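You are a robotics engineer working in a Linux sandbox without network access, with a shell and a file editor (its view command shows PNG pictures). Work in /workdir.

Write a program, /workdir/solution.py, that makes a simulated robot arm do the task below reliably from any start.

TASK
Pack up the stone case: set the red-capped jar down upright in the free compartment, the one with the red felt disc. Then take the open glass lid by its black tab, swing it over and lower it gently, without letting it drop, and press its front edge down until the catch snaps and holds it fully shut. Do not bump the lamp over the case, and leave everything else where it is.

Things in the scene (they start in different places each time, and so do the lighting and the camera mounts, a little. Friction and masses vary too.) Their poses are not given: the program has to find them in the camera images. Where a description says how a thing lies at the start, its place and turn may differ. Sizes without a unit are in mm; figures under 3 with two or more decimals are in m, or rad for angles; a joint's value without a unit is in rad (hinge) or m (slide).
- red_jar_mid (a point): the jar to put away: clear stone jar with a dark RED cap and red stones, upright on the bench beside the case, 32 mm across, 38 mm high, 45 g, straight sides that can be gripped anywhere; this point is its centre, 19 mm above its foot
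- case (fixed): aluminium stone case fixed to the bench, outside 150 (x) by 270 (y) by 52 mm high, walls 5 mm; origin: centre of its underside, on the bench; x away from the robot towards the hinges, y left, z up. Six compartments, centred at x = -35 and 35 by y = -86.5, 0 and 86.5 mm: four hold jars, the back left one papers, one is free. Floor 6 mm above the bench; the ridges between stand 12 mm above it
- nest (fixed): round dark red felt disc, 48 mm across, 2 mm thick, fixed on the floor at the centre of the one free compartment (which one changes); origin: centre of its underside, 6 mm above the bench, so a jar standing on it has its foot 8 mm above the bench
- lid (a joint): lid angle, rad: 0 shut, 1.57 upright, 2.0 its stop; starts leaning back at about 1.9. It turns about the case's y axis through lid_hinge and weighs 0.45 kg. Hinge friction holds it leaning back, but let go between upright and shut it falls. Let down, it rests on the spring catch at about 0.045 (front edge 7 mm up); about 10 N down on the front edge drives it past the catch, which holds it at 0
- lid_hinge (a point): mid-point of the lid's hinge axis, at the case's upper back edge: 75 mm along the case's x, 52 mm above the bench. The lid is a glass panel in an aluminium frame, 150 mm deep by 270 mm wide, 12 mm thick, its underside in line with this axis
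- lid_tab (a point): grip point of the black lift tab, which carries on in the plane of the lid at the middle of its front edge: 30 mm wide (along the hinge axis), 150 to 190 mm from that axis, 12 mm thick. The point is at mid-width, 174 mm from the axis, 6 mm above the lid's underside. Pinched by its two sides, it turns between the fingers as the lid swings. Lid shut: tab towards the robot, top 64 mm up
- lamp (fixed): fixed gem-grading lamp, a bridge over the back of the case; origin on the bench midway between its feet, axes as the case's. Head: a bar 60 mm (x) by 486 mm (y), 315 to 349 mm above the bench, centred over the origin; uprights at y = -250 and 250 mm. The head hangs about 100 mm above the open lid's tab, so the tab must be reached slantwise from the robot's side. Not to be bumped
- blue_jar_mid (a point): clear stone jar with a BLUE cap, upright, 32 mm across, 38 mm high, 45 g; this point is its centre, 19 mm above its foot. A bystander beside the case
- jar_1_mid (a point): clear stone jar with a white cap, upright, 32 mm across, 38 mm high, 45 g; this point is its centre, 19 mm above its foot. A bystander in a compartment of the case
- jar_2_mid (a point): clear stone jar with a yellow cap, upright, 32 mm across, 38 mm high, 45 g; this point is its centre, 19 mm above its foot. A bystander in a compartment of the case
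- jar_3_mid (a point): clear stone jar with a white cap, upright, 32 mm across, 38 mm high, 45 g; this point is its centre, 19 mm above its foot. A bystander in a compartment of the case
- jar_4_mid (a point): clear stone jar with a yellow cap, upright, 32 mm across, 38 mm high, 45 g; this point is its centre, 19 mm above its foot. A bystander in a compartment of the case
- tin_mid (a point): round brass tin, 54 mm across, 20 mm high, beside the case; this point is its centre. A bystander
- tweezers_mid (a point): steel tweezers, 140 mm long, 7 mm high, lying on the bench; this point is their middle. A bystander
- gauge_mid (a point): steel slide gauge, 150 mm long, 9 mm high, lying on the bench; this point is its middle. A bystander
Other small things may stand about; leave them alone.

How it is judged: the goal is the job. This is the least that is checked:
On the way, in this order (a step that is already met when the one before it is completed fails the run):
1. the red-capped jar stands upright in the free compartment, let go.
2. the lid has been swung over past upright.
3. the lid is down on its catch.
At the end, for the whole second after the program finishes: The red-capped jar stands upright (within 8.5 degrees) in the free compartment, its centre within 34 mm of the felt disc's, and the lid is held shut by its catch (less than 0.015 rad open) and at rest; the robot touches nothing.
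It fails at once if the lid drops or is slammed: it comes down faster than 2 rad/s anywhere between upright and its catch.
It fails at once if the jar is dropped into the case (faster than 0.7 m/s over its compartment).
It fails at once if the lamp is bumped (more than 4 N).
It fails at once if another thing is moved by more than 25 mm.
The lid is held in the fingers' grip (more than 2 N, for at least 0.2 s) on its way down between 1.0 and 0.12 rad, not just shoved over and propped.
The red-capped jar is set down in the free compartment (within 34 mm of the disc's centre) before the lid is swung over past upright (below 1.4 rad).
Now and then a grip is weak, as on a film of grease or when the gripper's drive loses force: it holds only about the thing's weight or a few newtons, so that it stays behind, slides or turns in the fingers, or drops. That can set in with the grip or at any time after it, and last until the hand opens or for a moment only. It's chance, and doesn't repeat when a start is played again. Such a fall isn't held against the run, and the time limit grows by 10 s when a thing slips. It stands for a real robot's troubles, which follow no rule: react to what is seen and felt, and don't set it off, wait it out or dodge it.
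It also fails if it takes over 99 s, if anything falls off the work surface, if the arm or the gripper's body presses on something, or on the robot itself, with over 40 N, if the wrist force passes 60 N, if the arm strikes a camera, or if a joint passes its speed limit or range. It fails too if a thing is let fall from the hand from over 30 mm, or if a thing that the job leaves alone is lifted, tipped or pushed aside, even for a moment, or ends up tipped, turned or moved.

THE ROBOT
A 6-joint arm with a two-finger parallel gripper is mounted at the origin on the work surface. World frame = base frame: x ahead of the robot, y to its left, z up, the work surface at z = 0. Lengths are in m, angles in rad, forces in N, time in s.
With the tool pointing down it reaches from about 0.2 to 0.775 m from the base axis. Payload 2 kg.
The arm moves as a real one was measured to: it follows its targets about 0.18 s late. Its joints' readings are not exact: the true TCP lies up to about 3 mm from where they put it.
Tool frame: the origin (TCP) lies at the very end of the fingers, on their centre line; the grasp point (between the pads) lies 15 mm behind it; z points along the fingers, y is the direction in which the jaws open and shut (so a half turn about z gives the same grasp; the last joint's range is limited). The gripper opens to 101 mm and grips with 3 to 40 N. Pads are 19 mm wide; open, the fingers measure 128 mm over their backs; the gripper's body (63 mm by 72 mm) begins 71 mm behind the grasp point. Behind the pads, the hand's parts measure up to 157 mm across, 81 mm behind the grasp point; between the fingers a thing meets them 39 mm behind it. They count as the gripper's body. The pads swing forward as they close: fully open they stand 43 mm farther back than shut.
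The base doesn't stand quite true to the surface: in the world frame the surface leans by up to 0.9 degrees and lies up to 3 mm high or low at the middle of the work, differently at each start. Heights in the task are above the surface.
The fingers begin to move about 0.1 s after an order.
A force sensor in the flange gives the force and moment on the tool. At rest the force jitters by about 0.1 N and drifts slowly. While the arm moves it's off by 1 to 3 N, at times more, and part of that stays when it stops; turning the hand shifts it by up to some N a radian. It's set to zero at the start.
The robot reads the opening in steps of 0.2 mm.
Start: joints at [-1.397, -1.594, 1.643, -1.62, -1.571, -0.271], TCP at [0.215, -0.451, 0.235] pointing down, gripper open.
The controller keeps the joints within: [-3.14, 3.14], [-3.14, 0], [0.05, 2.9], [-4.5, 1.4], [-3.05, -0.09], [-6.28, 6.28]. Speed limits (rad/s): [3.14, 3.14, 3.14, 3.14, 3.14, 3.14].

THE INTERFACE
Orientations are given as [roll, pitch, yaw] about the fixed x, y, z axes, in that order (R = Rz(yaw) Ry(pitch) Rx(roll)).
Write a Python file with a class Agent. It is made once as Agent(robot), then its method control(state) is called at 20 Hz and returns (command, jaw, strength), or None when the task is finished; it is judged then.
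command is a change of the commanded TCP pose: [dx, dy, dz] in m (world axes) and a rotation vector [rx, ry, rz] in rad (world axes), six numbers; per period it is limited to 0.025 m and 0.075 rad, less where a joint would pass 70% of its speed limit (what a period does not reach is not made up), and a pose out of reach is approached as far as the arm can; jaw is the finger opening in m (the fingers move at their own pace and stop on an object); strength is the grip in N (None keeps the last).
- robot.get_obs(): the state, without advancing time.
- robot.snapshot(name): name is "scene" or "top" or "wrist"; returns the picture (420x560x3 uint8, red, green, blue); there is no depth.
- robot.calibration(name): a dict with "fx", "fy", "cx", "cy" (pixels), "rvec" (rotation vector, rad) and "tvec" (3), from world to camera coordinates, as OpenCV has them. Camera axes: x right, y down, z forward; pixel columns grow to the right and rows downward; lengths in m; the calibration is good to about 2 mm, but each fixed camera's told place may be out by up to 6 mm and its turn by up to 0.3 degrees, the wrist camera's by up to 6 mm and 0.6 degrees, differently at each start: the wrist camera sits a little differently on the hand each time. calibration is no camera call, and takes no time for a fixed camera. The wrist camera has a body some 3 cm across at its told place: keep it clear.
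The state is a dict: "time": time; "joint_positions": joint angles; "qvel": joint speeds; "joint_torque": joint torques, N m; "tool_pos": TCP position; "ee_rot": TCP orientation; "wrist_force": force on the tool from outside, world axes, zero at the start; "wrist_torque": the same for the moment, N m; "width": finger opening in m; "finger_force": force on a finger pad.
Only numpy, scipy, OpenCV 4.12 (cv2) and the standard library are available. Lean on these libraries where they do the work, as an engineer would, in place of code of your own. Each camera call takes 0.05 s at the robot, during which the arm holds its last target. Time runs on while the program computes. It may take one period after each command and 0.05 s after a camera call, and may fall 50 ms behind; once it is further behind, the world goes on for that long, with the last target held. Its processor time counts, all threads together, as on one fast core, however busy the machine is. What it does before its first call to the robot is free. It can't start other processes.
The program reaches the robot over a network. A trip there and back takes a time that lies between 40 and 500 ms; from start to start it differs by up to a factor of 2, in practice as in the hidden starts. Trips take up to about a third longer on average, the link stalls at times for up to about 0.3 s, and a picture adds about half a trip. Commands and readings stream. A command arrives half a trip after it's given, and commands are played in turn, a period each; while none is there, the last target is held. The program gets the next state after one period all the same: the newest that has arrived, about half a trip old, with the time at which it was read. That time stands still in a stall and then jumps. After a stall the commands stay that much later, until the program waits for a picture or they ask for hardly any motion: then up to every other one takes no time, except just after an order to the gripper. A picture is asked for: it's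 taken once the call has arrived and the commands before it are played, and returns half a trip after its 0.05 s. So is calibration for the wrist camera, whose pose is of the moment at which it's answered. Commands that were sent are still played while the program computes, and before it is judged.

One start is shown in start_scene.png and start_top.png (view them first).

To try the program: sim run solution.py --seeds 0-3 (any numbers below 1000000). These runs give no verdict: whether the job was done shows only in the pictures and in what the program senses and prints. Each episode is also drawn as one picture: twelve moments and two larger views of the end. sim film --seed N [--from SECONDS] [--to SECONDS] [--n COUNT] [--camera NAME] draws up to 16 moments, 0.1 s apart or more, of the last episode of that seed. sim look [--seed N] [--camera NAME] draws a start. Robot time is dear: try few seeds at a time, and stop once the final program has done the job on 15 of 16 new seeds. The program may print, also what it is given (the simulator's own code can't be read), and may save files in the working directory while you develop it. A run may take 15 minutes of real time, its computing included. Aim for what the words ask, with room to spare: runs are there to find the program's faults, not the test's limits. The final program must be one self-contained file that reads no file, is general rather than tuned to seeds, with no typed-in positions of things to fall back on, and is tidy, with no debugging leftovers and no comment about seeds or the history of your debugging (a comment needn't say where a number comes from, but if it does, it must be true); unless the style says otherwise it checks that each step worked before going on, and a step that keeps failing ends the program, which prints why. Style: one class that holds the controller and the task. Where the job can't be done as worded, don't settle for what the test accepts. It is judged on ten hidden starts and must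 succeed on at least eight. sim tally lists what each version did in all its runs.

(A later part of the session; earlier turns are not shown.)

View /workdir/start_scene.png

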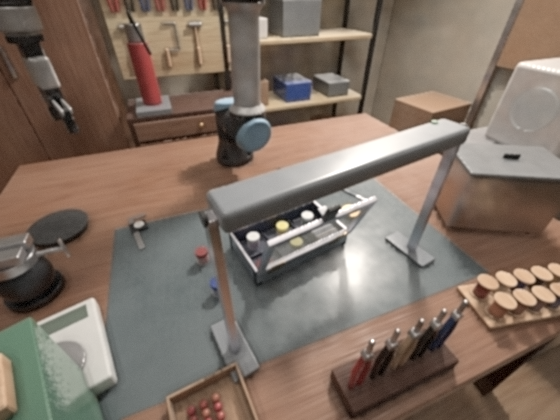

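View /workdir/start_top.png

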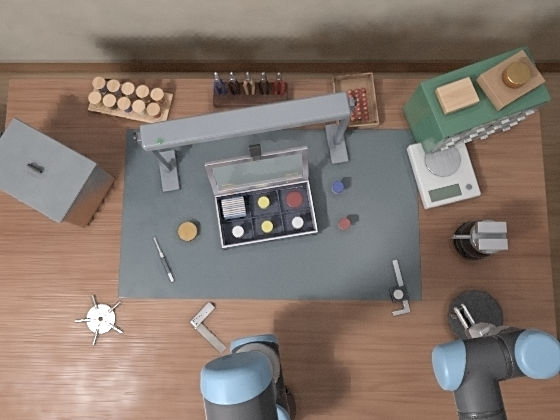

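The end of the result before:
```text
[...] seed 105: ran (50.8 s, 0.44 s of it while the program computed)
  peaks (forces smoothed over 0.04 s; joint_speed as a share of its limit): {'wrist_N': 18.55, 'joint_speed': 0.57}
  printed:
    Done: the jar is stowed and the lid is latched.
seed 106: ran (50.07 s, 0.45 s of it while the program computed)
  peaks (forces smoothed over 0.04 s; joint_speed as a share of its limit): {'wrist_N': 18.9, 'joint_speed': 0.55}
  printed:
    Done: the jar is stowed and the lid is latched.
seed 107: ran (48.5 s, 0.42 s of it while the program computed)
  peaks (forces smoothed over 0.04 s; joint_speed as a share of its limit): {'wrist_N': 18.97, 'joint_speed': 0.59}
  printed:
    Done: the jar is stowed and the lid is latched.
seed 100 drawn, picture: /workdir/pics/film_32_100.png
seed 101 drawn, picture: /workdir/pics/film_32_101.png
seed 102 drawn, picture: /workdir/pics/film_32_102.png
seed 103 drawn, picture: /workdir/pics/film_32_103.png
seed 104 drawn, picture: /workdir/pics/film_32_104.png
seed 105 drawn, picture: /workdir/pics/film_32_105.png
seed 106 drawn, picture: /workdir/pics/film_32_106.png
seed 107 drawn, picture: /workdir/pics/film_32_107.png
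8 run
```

```bash
cd /workdir; sim run solution.py --seeds 108-115 | grep -v "printed:\|drawn"; python3 -c "
import cv2,numpy as np,glob
for k,r in enumerate((range(100,108),range(108,116))):
  ims=[]
  for s in r:
    im=cv2.imread(sorted(glob.glob(f'pics/film_*_{s}.png'))[-1]);w=im[675:,:600];t=cv2.resize(im[675+80:675+340,600+110:600+457],(600,450),interpolation=cv2.INTER_CUBIC)
    p=cv2.resize(np.hstack([w,t]),(960,360),interpolation=cv2.INTER_AREA);cv2.putText(p,str(s),(5,25),0,.8,(0,255,255),2);ims.append(p)
  cv2.imwrite(f'm{k}.png',np.vstack([np.hstack(ims[i:i+2]) for i in range(0,8,2)]))"
```

View /workdir/m0.png

View /workdir/m1.png

```text
seed 108: ran (48.18 s, 0.35 s of it while the program computed)
  peaks (forces smoothed over 0.04 s; joint_speed as a share of its limit): {'wrist_N': 22.71, 'joint_speed': 0.57}
    Done: the jar is stowed and the lid is latched.
seed 109: ran (47.69 s, 0.36 s of it while the program computed)
  peaks (forces smoothed over 0.04 s; joint_speed as a share of its limit): {'wrist_N': 20.2, 'joint_speed': 0.57}
    Done: the jar is stowed and the lid is latched.
seed 110: ran (48.23 s, 0.36 s of it while the program computed)
  peaks (forces smoothed over 0.04 s; joint_speed as a share of its limit): {'wrist_N': 19.07, 'joint_speed': 0.59}
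    Done: the jar is stowed and the lid is latched.
seed 111: ran (51.79 s, 0.39 s of it while the program computed)
  peaks (forces smoothed over 0.04 s; joint_speed as a share of its limit): {'wrist_N': 26.15, 'joint_speed': 0.53}
    Done: the jar is stowed and the lid is latched.
seed 112: ran (48.7 s, 0.4 s of it while the program computed)
  peaks (forces smoothed over 0.04 s; joint_speed as a share of its limit): {'wrist_N': 23.55, 'joint_speed': 0.58}
    Done: the jar is stowed and the lid is latched.
seed 113: ran (50.43 s, 0.39 s of it while the program computed)
  peaks (forces smoothed over 0.04 s; joint_speed as a share of its limit): {'wrist_N': 24.06, 'joint_speed': 0.57}
    Done: the jar is stowed and the lid is latched.
seed 114: ran (50.08 s, 0.37 s of it while the program computed)
  peaks (forces smoothed over 0.04 s; joint_speed as a share of its limit): {'wrist_N': 18.97, 'joint_speed': 0.56}
    Done: the jar is stowed and the lid is latched.
seed 115: ran (46.94 s, 0.39 s of it while the program computed)
  peaks (forces smoothed over 0.04 s; joint_speed as a share of its limit): {'wrist_N': 19.54, 'joint_speed': 0.56}
    Done: the jar is stowed and the lid is latched.
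8 run
```

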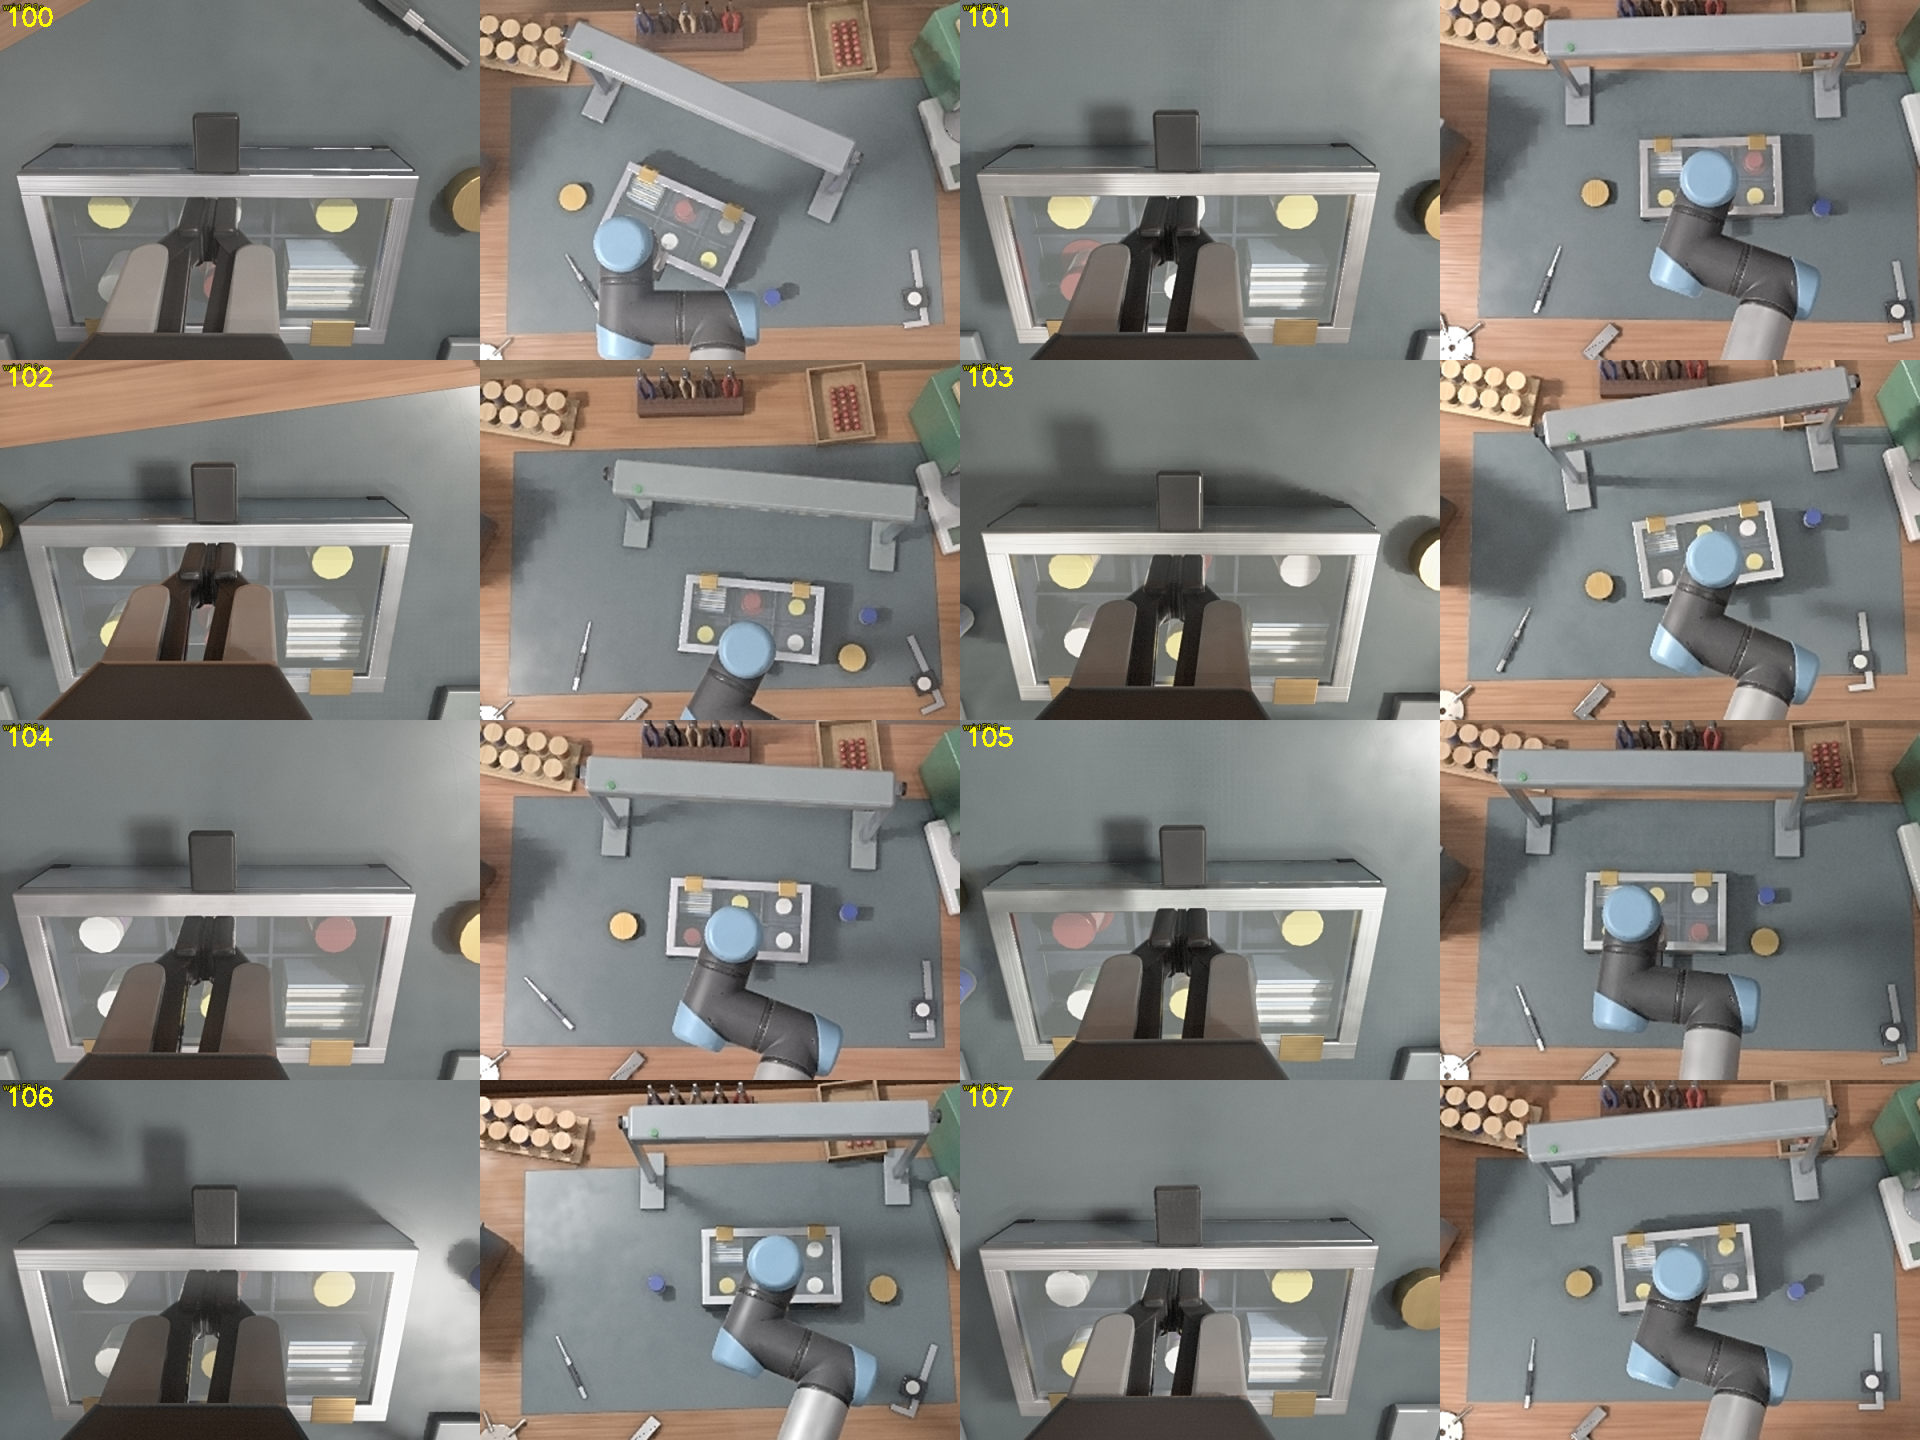

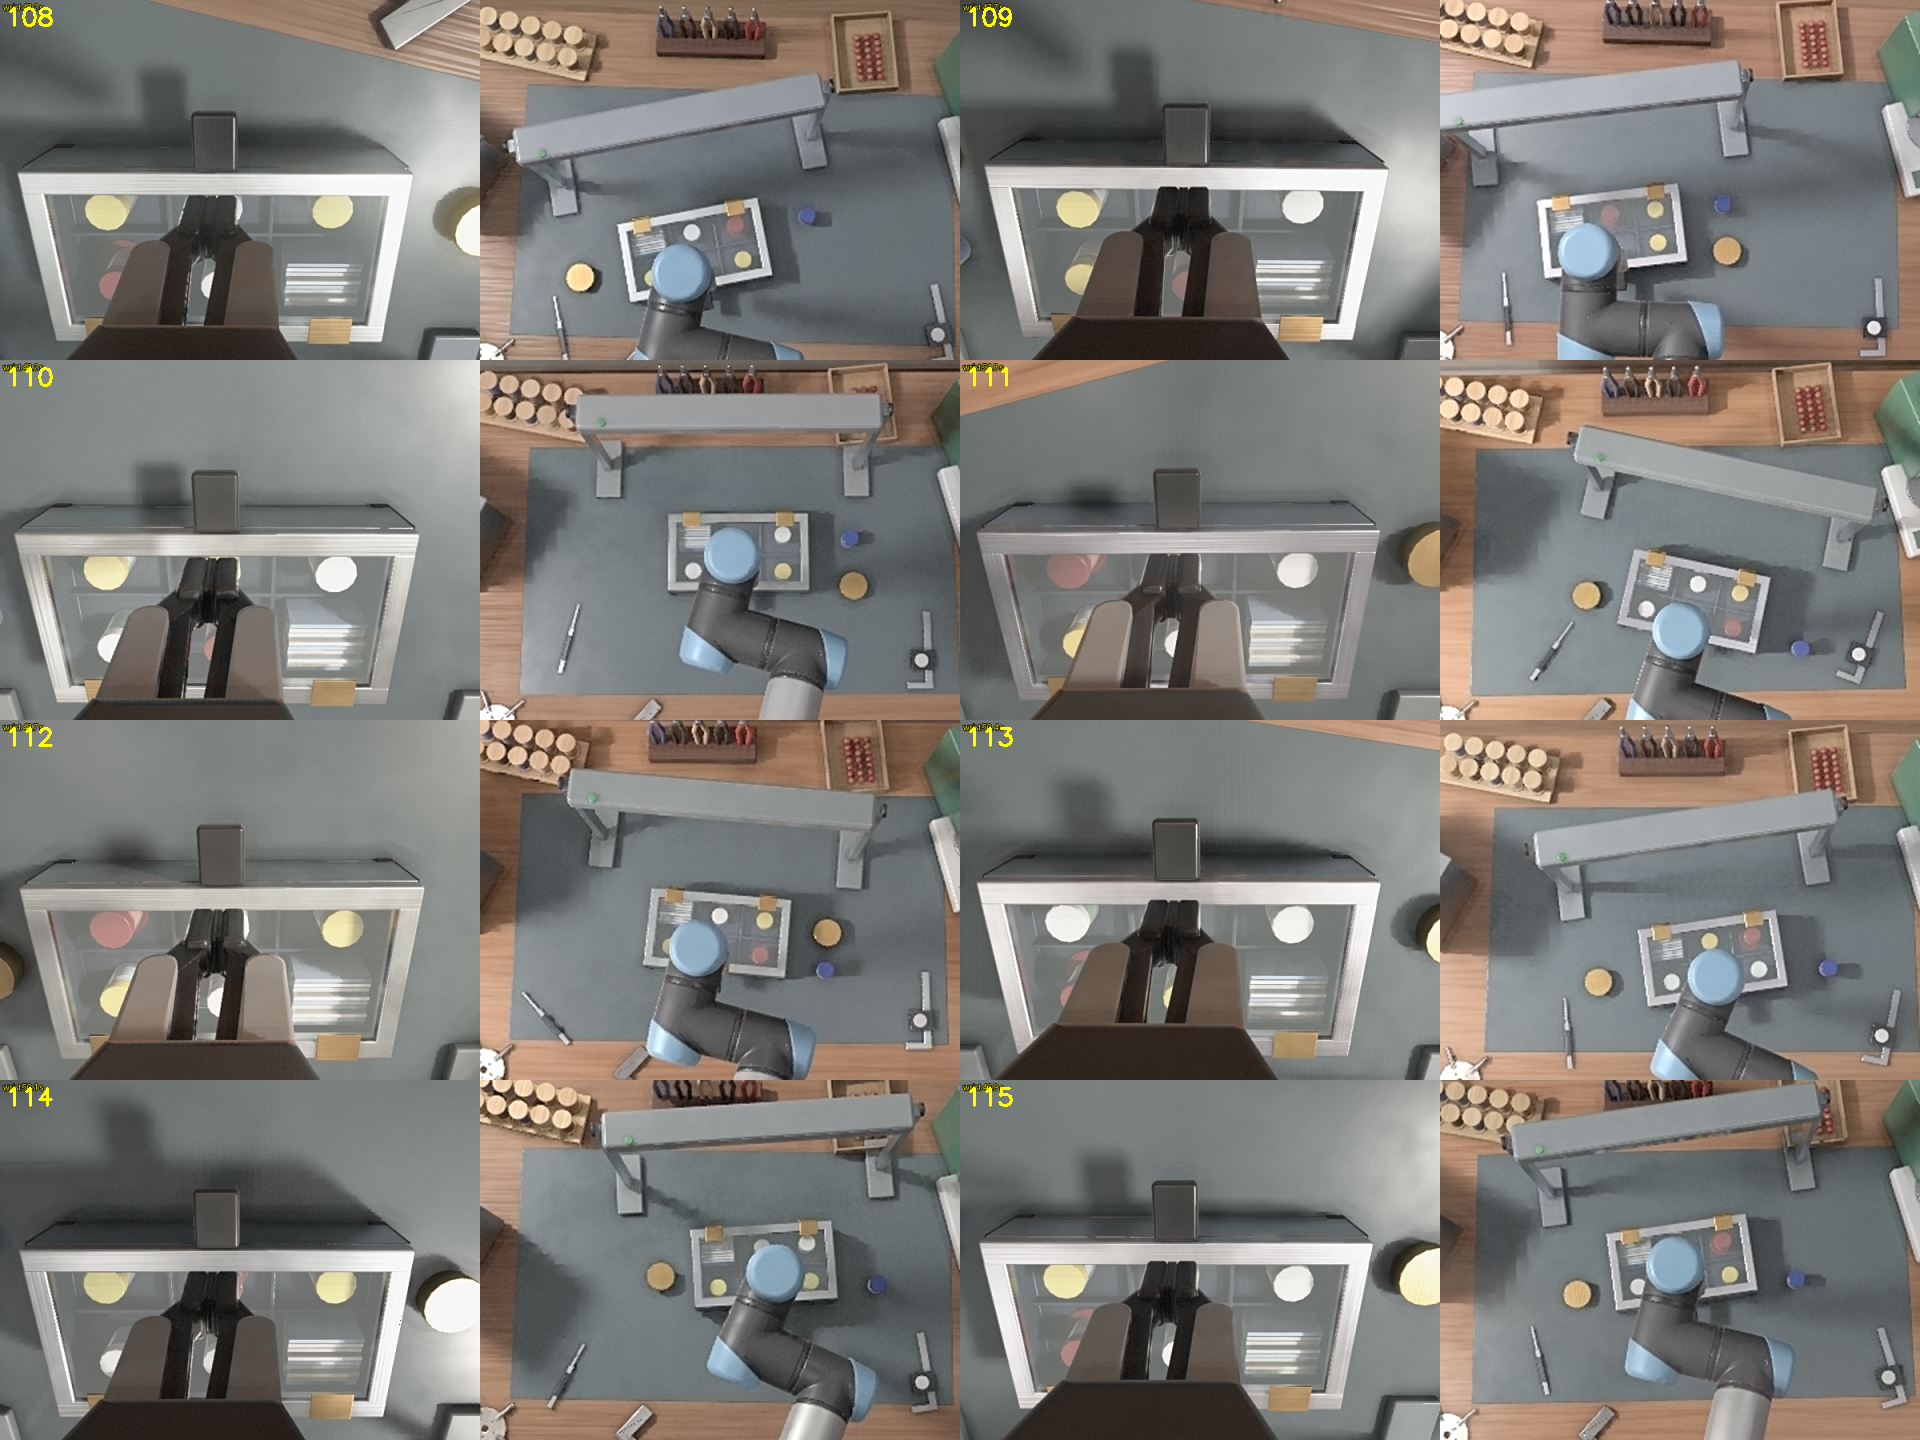

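```bash
cd /workdir; sed -n 1,245p solution.py; wc -l solution.py; sim tally
```

```text
"""Put the red-capped jar into the stone case, lower the lid and latch it.

The top camera finds the case, the free compartment and the jar. Edges seen by
both cameras (finger pads, case rim, lid tab) then fix the cameras' mounting
errors, the case's pose and the lid's angle in one least-squares fit. All
contacts are made by feel. Places are in the case's frame, in metres.
"""
import cv2
import numpy as np
from scipy.optimize import least_squares
from scipy.spatial.transform import Rotation

PERIOD = 0.05

# Sizes of the things.
HALF_X, HALF_Y, WALL, RIM_Z, FELT_Z = 0.075, 0.135, 0.005, 0.052, 0.008
CELLS = [(x, y) for x in (-0.035, 0.035) for y in (-0.0865, 0.0, 0.0865)]
PAPERS = CELLS[-1]
JAR_RADIUS, JAR_HEIGHT = 0.016, 0.038
LID_DEPTH, LID_THICK, TAB_END, TAB_WIDTH = 0.150, 0.012, 0.190, 0.030
LID_ON_CATCH, LID_DOWN, LID_BACK = 0.045, 0.1, 1.6  # angles: resting, at most down, at least leaning back
FINGER_THICK, PAD_HALF = 0.0135, 0.0095

# How they are held.
GRASP_DEPTH = 0.014         # from the fingertips back to the point that holds
JAR_LEAN = np.radians(8)    # keeps the wrist away from the lamp
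JAR_HOLD_Z = 0.027          # height of that point above the jar's foot
CARRY_Z = RIM_Z + 0.016
TAB_PIVOT = (0.181, 0.003)  # from the hinge axis, and above the lid's underside
JAR_GRIP, TAB_GRIP, UNLATCH_GRIP = 15.0, 12.0, 25.0

# The fitted model: corrections (shift, turn) to the wrist camera, the top camera
# and the rough case pose, then the lid's angle; and how far each may stray.
WRIST, TOP, CASE, LID = slice(0, 6), slice(6, 12), slice(12, 18), 18
SPREAD = np.array([0.0035] * 3 + [0.006] * 3 + [0.0035] * 3 + [0.003] * 3
                  + [0.02, 0.02, 0.003, 0.006, 0.006, 0.05, 0.3])


class Agent:
    """The task is a generator that yields one motion command per control period."""

    def __init__(self, robot):
        self.robot = robot
        self.state = robot.get_obs()
        self.goal = self.tool()
        self.home = self.goal[:3, 3]
        self.jaw, self.strength = 0.05, JAR_GRIP
        self.rough_case = np.eye(4)
        self.model = np.zeros(len(SPREAD))
        self.sights = []
        self.nest = self.bare_lining = None
        self.lid_held = 0.0
        self.steps = self.task()

    def control(self, state):
        self.state = state
        try:
            command = next(self.steps, None)
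        except RuntimeError as reason:
            print("Giving up:", reason)
            return None
        return None if command is None else (command, self.jaw, self.strength)

    # ------------------------------------------------------------------ task

    def task(self):
        jar = yield from self.survey()
        yield from self.stow_jar(jar)
        yield from self.lower_lid()
        yield from self.latch_lid()
        print("Done: the jar is stowed and the lid is latched.")

    def survey(self):
        """Fit the model to pictures of the fingers and the case; return the jar's rough place."""
        yield np.zeros(6)
        top = self.look("top")
        self.rough_case = self.find_case(top)
        self.nest = self.find_nest(top)
        yield from self.set_jaw(0.05)
        if min(self.register(self.look("wrist"), "pads", 25), self.register(top, "rim", 6)) < 0.4:
            raise RuntimeError("the finger pads or the case's rim cannot be made out")
        self.jaw = 0.1
        for place, pitch, turn, search in (((-0.015, -0.03, 0.21), 0.0, 0.3, 30),
                                           ((-0.015, 0.03, 0.21), 0.0, -0.3, 15),
                                           ((-0.05, 0.0, 0.18), 0.4, 0.0, 12)):
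            view = yield from self.view_from(self.hand(place, pitch, turn))
            if self.register(view, "rim", search) < 0.5:
                raise RuntimeError("the case's rim is not where the top camera put it")
        self.bare_lining = self.lining_light(top)
        if not self.find_tab(top, LID_BACK, 2.05, 0):
            raise RuntimeError("the open lid's tab is not to be seen")
        self.sights.append((top, "tab"))
        return self.find_jar(top)

    def stow_jar(self, near):
        """Move the jar into the free compartment, fetching it again if it slips."""
        place, foot = None, 0.0
        for _ in range(5):
            if place is None:
                self.jaw = 0.056
                view = yield from self.view_from(self.hand((*near, 0.085), JAR_LEAN))
                place, foot = self.find_cap(view, near, 0.0), 0.0
                if place is None:
                    raise RuntimeError("the jar is not standing upright on the bench")
            if not (yield from self.pick_jar(place, foot)):
                if not foot:
                    near, place = place, None
                continue
            set_down = yield from self.deliver_jar()
            view = yield from self.view_from(self.hand((self.nest[0] - 0.04, self.nest[1], 0.11), 0.4))
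            place, foot = self.find_cap(view, self.nest, FELT_Z), FELT_Z
            if place is None or np.linalg.norm(place - self.nest) > 0.03:
                near, place = self.find_jar((yield from self.overview())), None
            elif set_down or self.jar_opening(place, foot) < 2 * JAR_RADIUS + 0.006:
                return  # a jar that fell in is seated again if the fingers fit round it
        raise RuntimeError("the jar keeps slipping from the fingers")

    def pick_jar(self, place, foot):
        """Grip the jar and lift it clear; if it slides in the fingers, leave it standing."""
        beside_wall = HALF_Y < abs(place[1]) < HALF_Y + 0.052 and abs(place[0]) < HALF_X + 0.025
        turn = -np.sign(place[1]) * np.pi / 2 if beside_wall else 0.0
        opening = self.jar_opening(place, foot)
        self.jaw = opening
        yield from self.move(self.jar_hand(place, foot + 0.05, turn), settle=False)
        yield from self.move(self.jar_hand(place, foot, turn), speed=0.08)
        if (yield from self.grip(2 * JAR_RADIUS, JAR_GRIP, opening)):
            before = self.cap_row(self.look("wrist"))
            yield from self.move(self.jar_hand(place, foot + 0.018, turn))
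            slide = self.cap_row(self.look("wrist")) - before
            if abs(slide) < 3 and self.firm():
                yield from self.move(self.jar_hand(place, CARRY_Z, turn), speed=0.18, settle=False)
                return True
            print("The jar slid in the fingers; leaving it standing.")
            if not self.empty():
                yield from self.creep(self.jar_hand(place, foot, turn), 0.015)
        yield from self.set_jaw(opening)
        yield from self.rise(0.09)
        return False

    def deliver_jar(self):
        """Carry the jar over the felt and set it down; return False if it was lost on the way."""
        for foot, speed in ((CARRY_Z, 0.35), (FELT_Z + 0.005, 0.08)):
            yield from self.move(self.jar_hand(self.nest, foot), speed, settle=False,
                                 stop=lambda: self.empty() or self.state["finger_force"] < 0.5)
        yield from self.settle()
        held = not self.empty()
        if held:
            yield from self.creep(self.jar_hand(self.nest, FELT_Z - 0.006), 0.004)
        else:
            print("The jar slipped out on the way.")
        yield from self.set_jaw(0.044 if held else 0.03)
        yield from self.rise(0.09)
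        return held

    def lower_lid(self):
        """Bring the lid down onto its catch by the tab, wherever a slip leaves it."""
        self.jaw = 0.06
        yield from self.move(self.hand((-0.02, 0.0, 0.22), 0.7), settle=False)
        self.register((yield from self.view_from(self.tab_hand(self.model[LID], back=0.06))), "tab", 8)
        for _ in range(4):
            was_down = self.model[LID] < LID_DOWN
            landed = (yield from self.take_tab()) and (yield from self.swing_lid())
            yield from self.set_jaw(0.05)
            if landed:
                self.model[LID] = LID_ON_CATCH
            else:
                yield from self.find_lid()
            # A lid that came down without a proper hold is lifted a little and lowered again, once.
            if self.model[LID] < LID_DOWN and (self.lid_held > 0.4 or was_down or self.state["time"] > 70):
                return
        raise RuntimeError("the tab keeps slipping from the fingers")

    def find_lid(self):
        """After a slip, back off and see whether the lid fell, leans back, or stands on its hinge's friction."""
        print("The tab is not in the fingers; looking for the lid.")
        yield from self.move(self.goal @ self.pose((0, 0, -0.05)), settle=False)
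        yield from self.move(self.hand((-0.13, 0.0, 0.27), 0.2), settle=False)
        top = yield from self.overview()
        if self.lining_light(top) > self.bare_lining + 0.2:
            self.model[LID] = LID_ON_CATCH / 2
            yield from self.view_from(self.tab_hand(self.model[LID], back=0.08))
            return
        self.jaw = 0.06
        view = yield from self.view_from(self.hand((0.0, 0.0, 0.3), 0.45))
        if not (self.find_tab(top, LID_BACK, 2.05, 0) or self.find_tab(view, 0.85, LID_BACK + 0.1, 4)):
            raise RuntimeError("the lid's tab is not to be seen after a slip")

    def take_tab(self):
        """Come in along the fingers, slantwise under the lamp, and pinch the tab by its sides."""
        yield from self.move(self.tab_hand(self.model[LID], back=0.04), settle=False)
        yield from self.move(self.tab_hand(self.model[LID]), speed=0.06)
        return (yield from self.grip(TAB_WIDTH, TAB_GRIP, 0.05))

    def swing_lid(self):
        """Lower the lid until the catch is felt; return False if the tab was lost."""
        give = np.zeros(2)

        def arc(angles):
            # The arm is stiff, so the arc yields to where the hinge pulls the hand.
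            for angle in angles:
                pivot = self.apply(self.tool(), (0, 0, -GRASP_DEPTH - self.pad_retreat(TAB_WIDTH)))
                x, y, z = self.apply(np.linalg.inv(self.case() @ self.hinge(0.0)), pivot)
                pull = np.clip((np.hypot(x, z) - np.hypot(*TAB_PIVOT), y), -0.004, 0.004)
                give[:] += (pull - give) * PERIOD / 0.3
                if 0.15 < np.arctan2(z, -x) < 0.95 and self.firm():
                    self.lid_held += PERIOD
                yield self.tab_hand(angle, give=give)

        def turn(start, end):
            return self.follow(arc(start + (end - start) * self.ramp(1.5 + 2.5 * abs(end - start))), self.empty)

        start, low = self.model[LID], 0.16
        if start < LID_DOWN:
            self.strength = UNLATCH_GRIP
            yield from turn(start, 0.5)
            start, self.strength = 0.5, TAB_GRIP
        yield from turn(start, low)
        yield from self.settle()
        zero = self.push()
        yield from self.follow(arc(np.arange(low, -0.08, -0.035 * PERIOD)),
                               lambda: self.empty() or self.push() - zero > 4.0)
        return not self.empty()

    def latch_lid(self):
        """Press the front edge home with shut fingers, let go, and feel that it stayed down."""
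        shut = RIM_Z + LID_THICK
        yield from self.rise(0.09)
        self.jaw = 0.0
        yield from self.view_from(self.press_hand(0.09))
        touch, zero = yield from self.touch_lid(shut + 0.013)
        for force in (24.0, 28.0, 32.0):
            # Once the edge has travelled past the catch, a light force shows that it is home.
            bottom = yield from self.press(lambda z: self.push() - zero > (6.0 if touch - z > 0.005 else force))
            touch, zero = yield from self.touch_lid(bottom + 0.009)
            if touch < min(bottom + 0.002, shut + 0.005):
                break
        else:
            yield from self.rise(0.12)
            raise RuntimeError("the catch does not hold the lid")
        yield from self.rise(0.12)
        yield from self.settle()

    def touch_lid(self, start):
        """Come down from a height onto the front edge; return its height and the force's zero."""
        yield from self.move(self.press_hand(start), speed=0.05)
616 solution.py
versions 1-3: 4 runs
version 4, dev.py: 1 runs, on seeds 2; peak wrist force 32 N, highest fall 0 mm, largest shift of a thing to be left alone 1 mm
version 5, dev.py: 4 runs, on seeds 3-6; peak wrist force 31 N, highest fall 0 mm, largest shift of a thing to be left alone 1 mm
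version 6, dev.py: 6 runs, on seeds 7-12; peak wrist force 26 N, highest fall 0 mm, largest shift of a thing to be left alone 1 mm
version 7, fa.py: 1 runs, on seeds 13; peak wrist force 3 N, highest fall 39 mm, largest shift of a thing to be left alone 1 mm
version 8, fb.py: 1 runs, on seeds 14; peak wrist force 3 N, highest fall 17 mm, largest shift of a thing to be left alone 20 mm
version 9, fc.py: 1 runs, on seeds 7; peak wrist force 12 N, highest fall 11 mm, largest shift of a thing to be left alone 1 mm
version 10, fa.py: 1 runs, on seeds 13; peak wrist force 36 N, highest fall 0 mm, largest shift of a thing to be left alone 1 mm
version 11, fb.py: 1 runs, on seeds 19; peak wrist force 26 N, highest fall 0 mm, largest shift of a thing to be left alone 1 mm
version 12, fa.py: 1 runs, on seeds 13; peak wrist force 18 N, highest fall 0 mm, largest shift of a thing to be left alone 1 mm
version 13, fb.py: 1 runs, on seeds 15; peak wrist force 18 N, highest fall 0 mm, largest shift of a thing to be left alone 1 mm
version 14, fa.py: 2 runs, on seeds 16-17; peak wrist force 62 N, highest fall 35 mm, largest shift of a thing to be left alone 1 mm
version 15, solution.py as it stands: 16 runs, on seeds 100-115; peak wrist force 26 N, highest fall 0 mm, largest shift of a thing to be left alone 1 mm
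```

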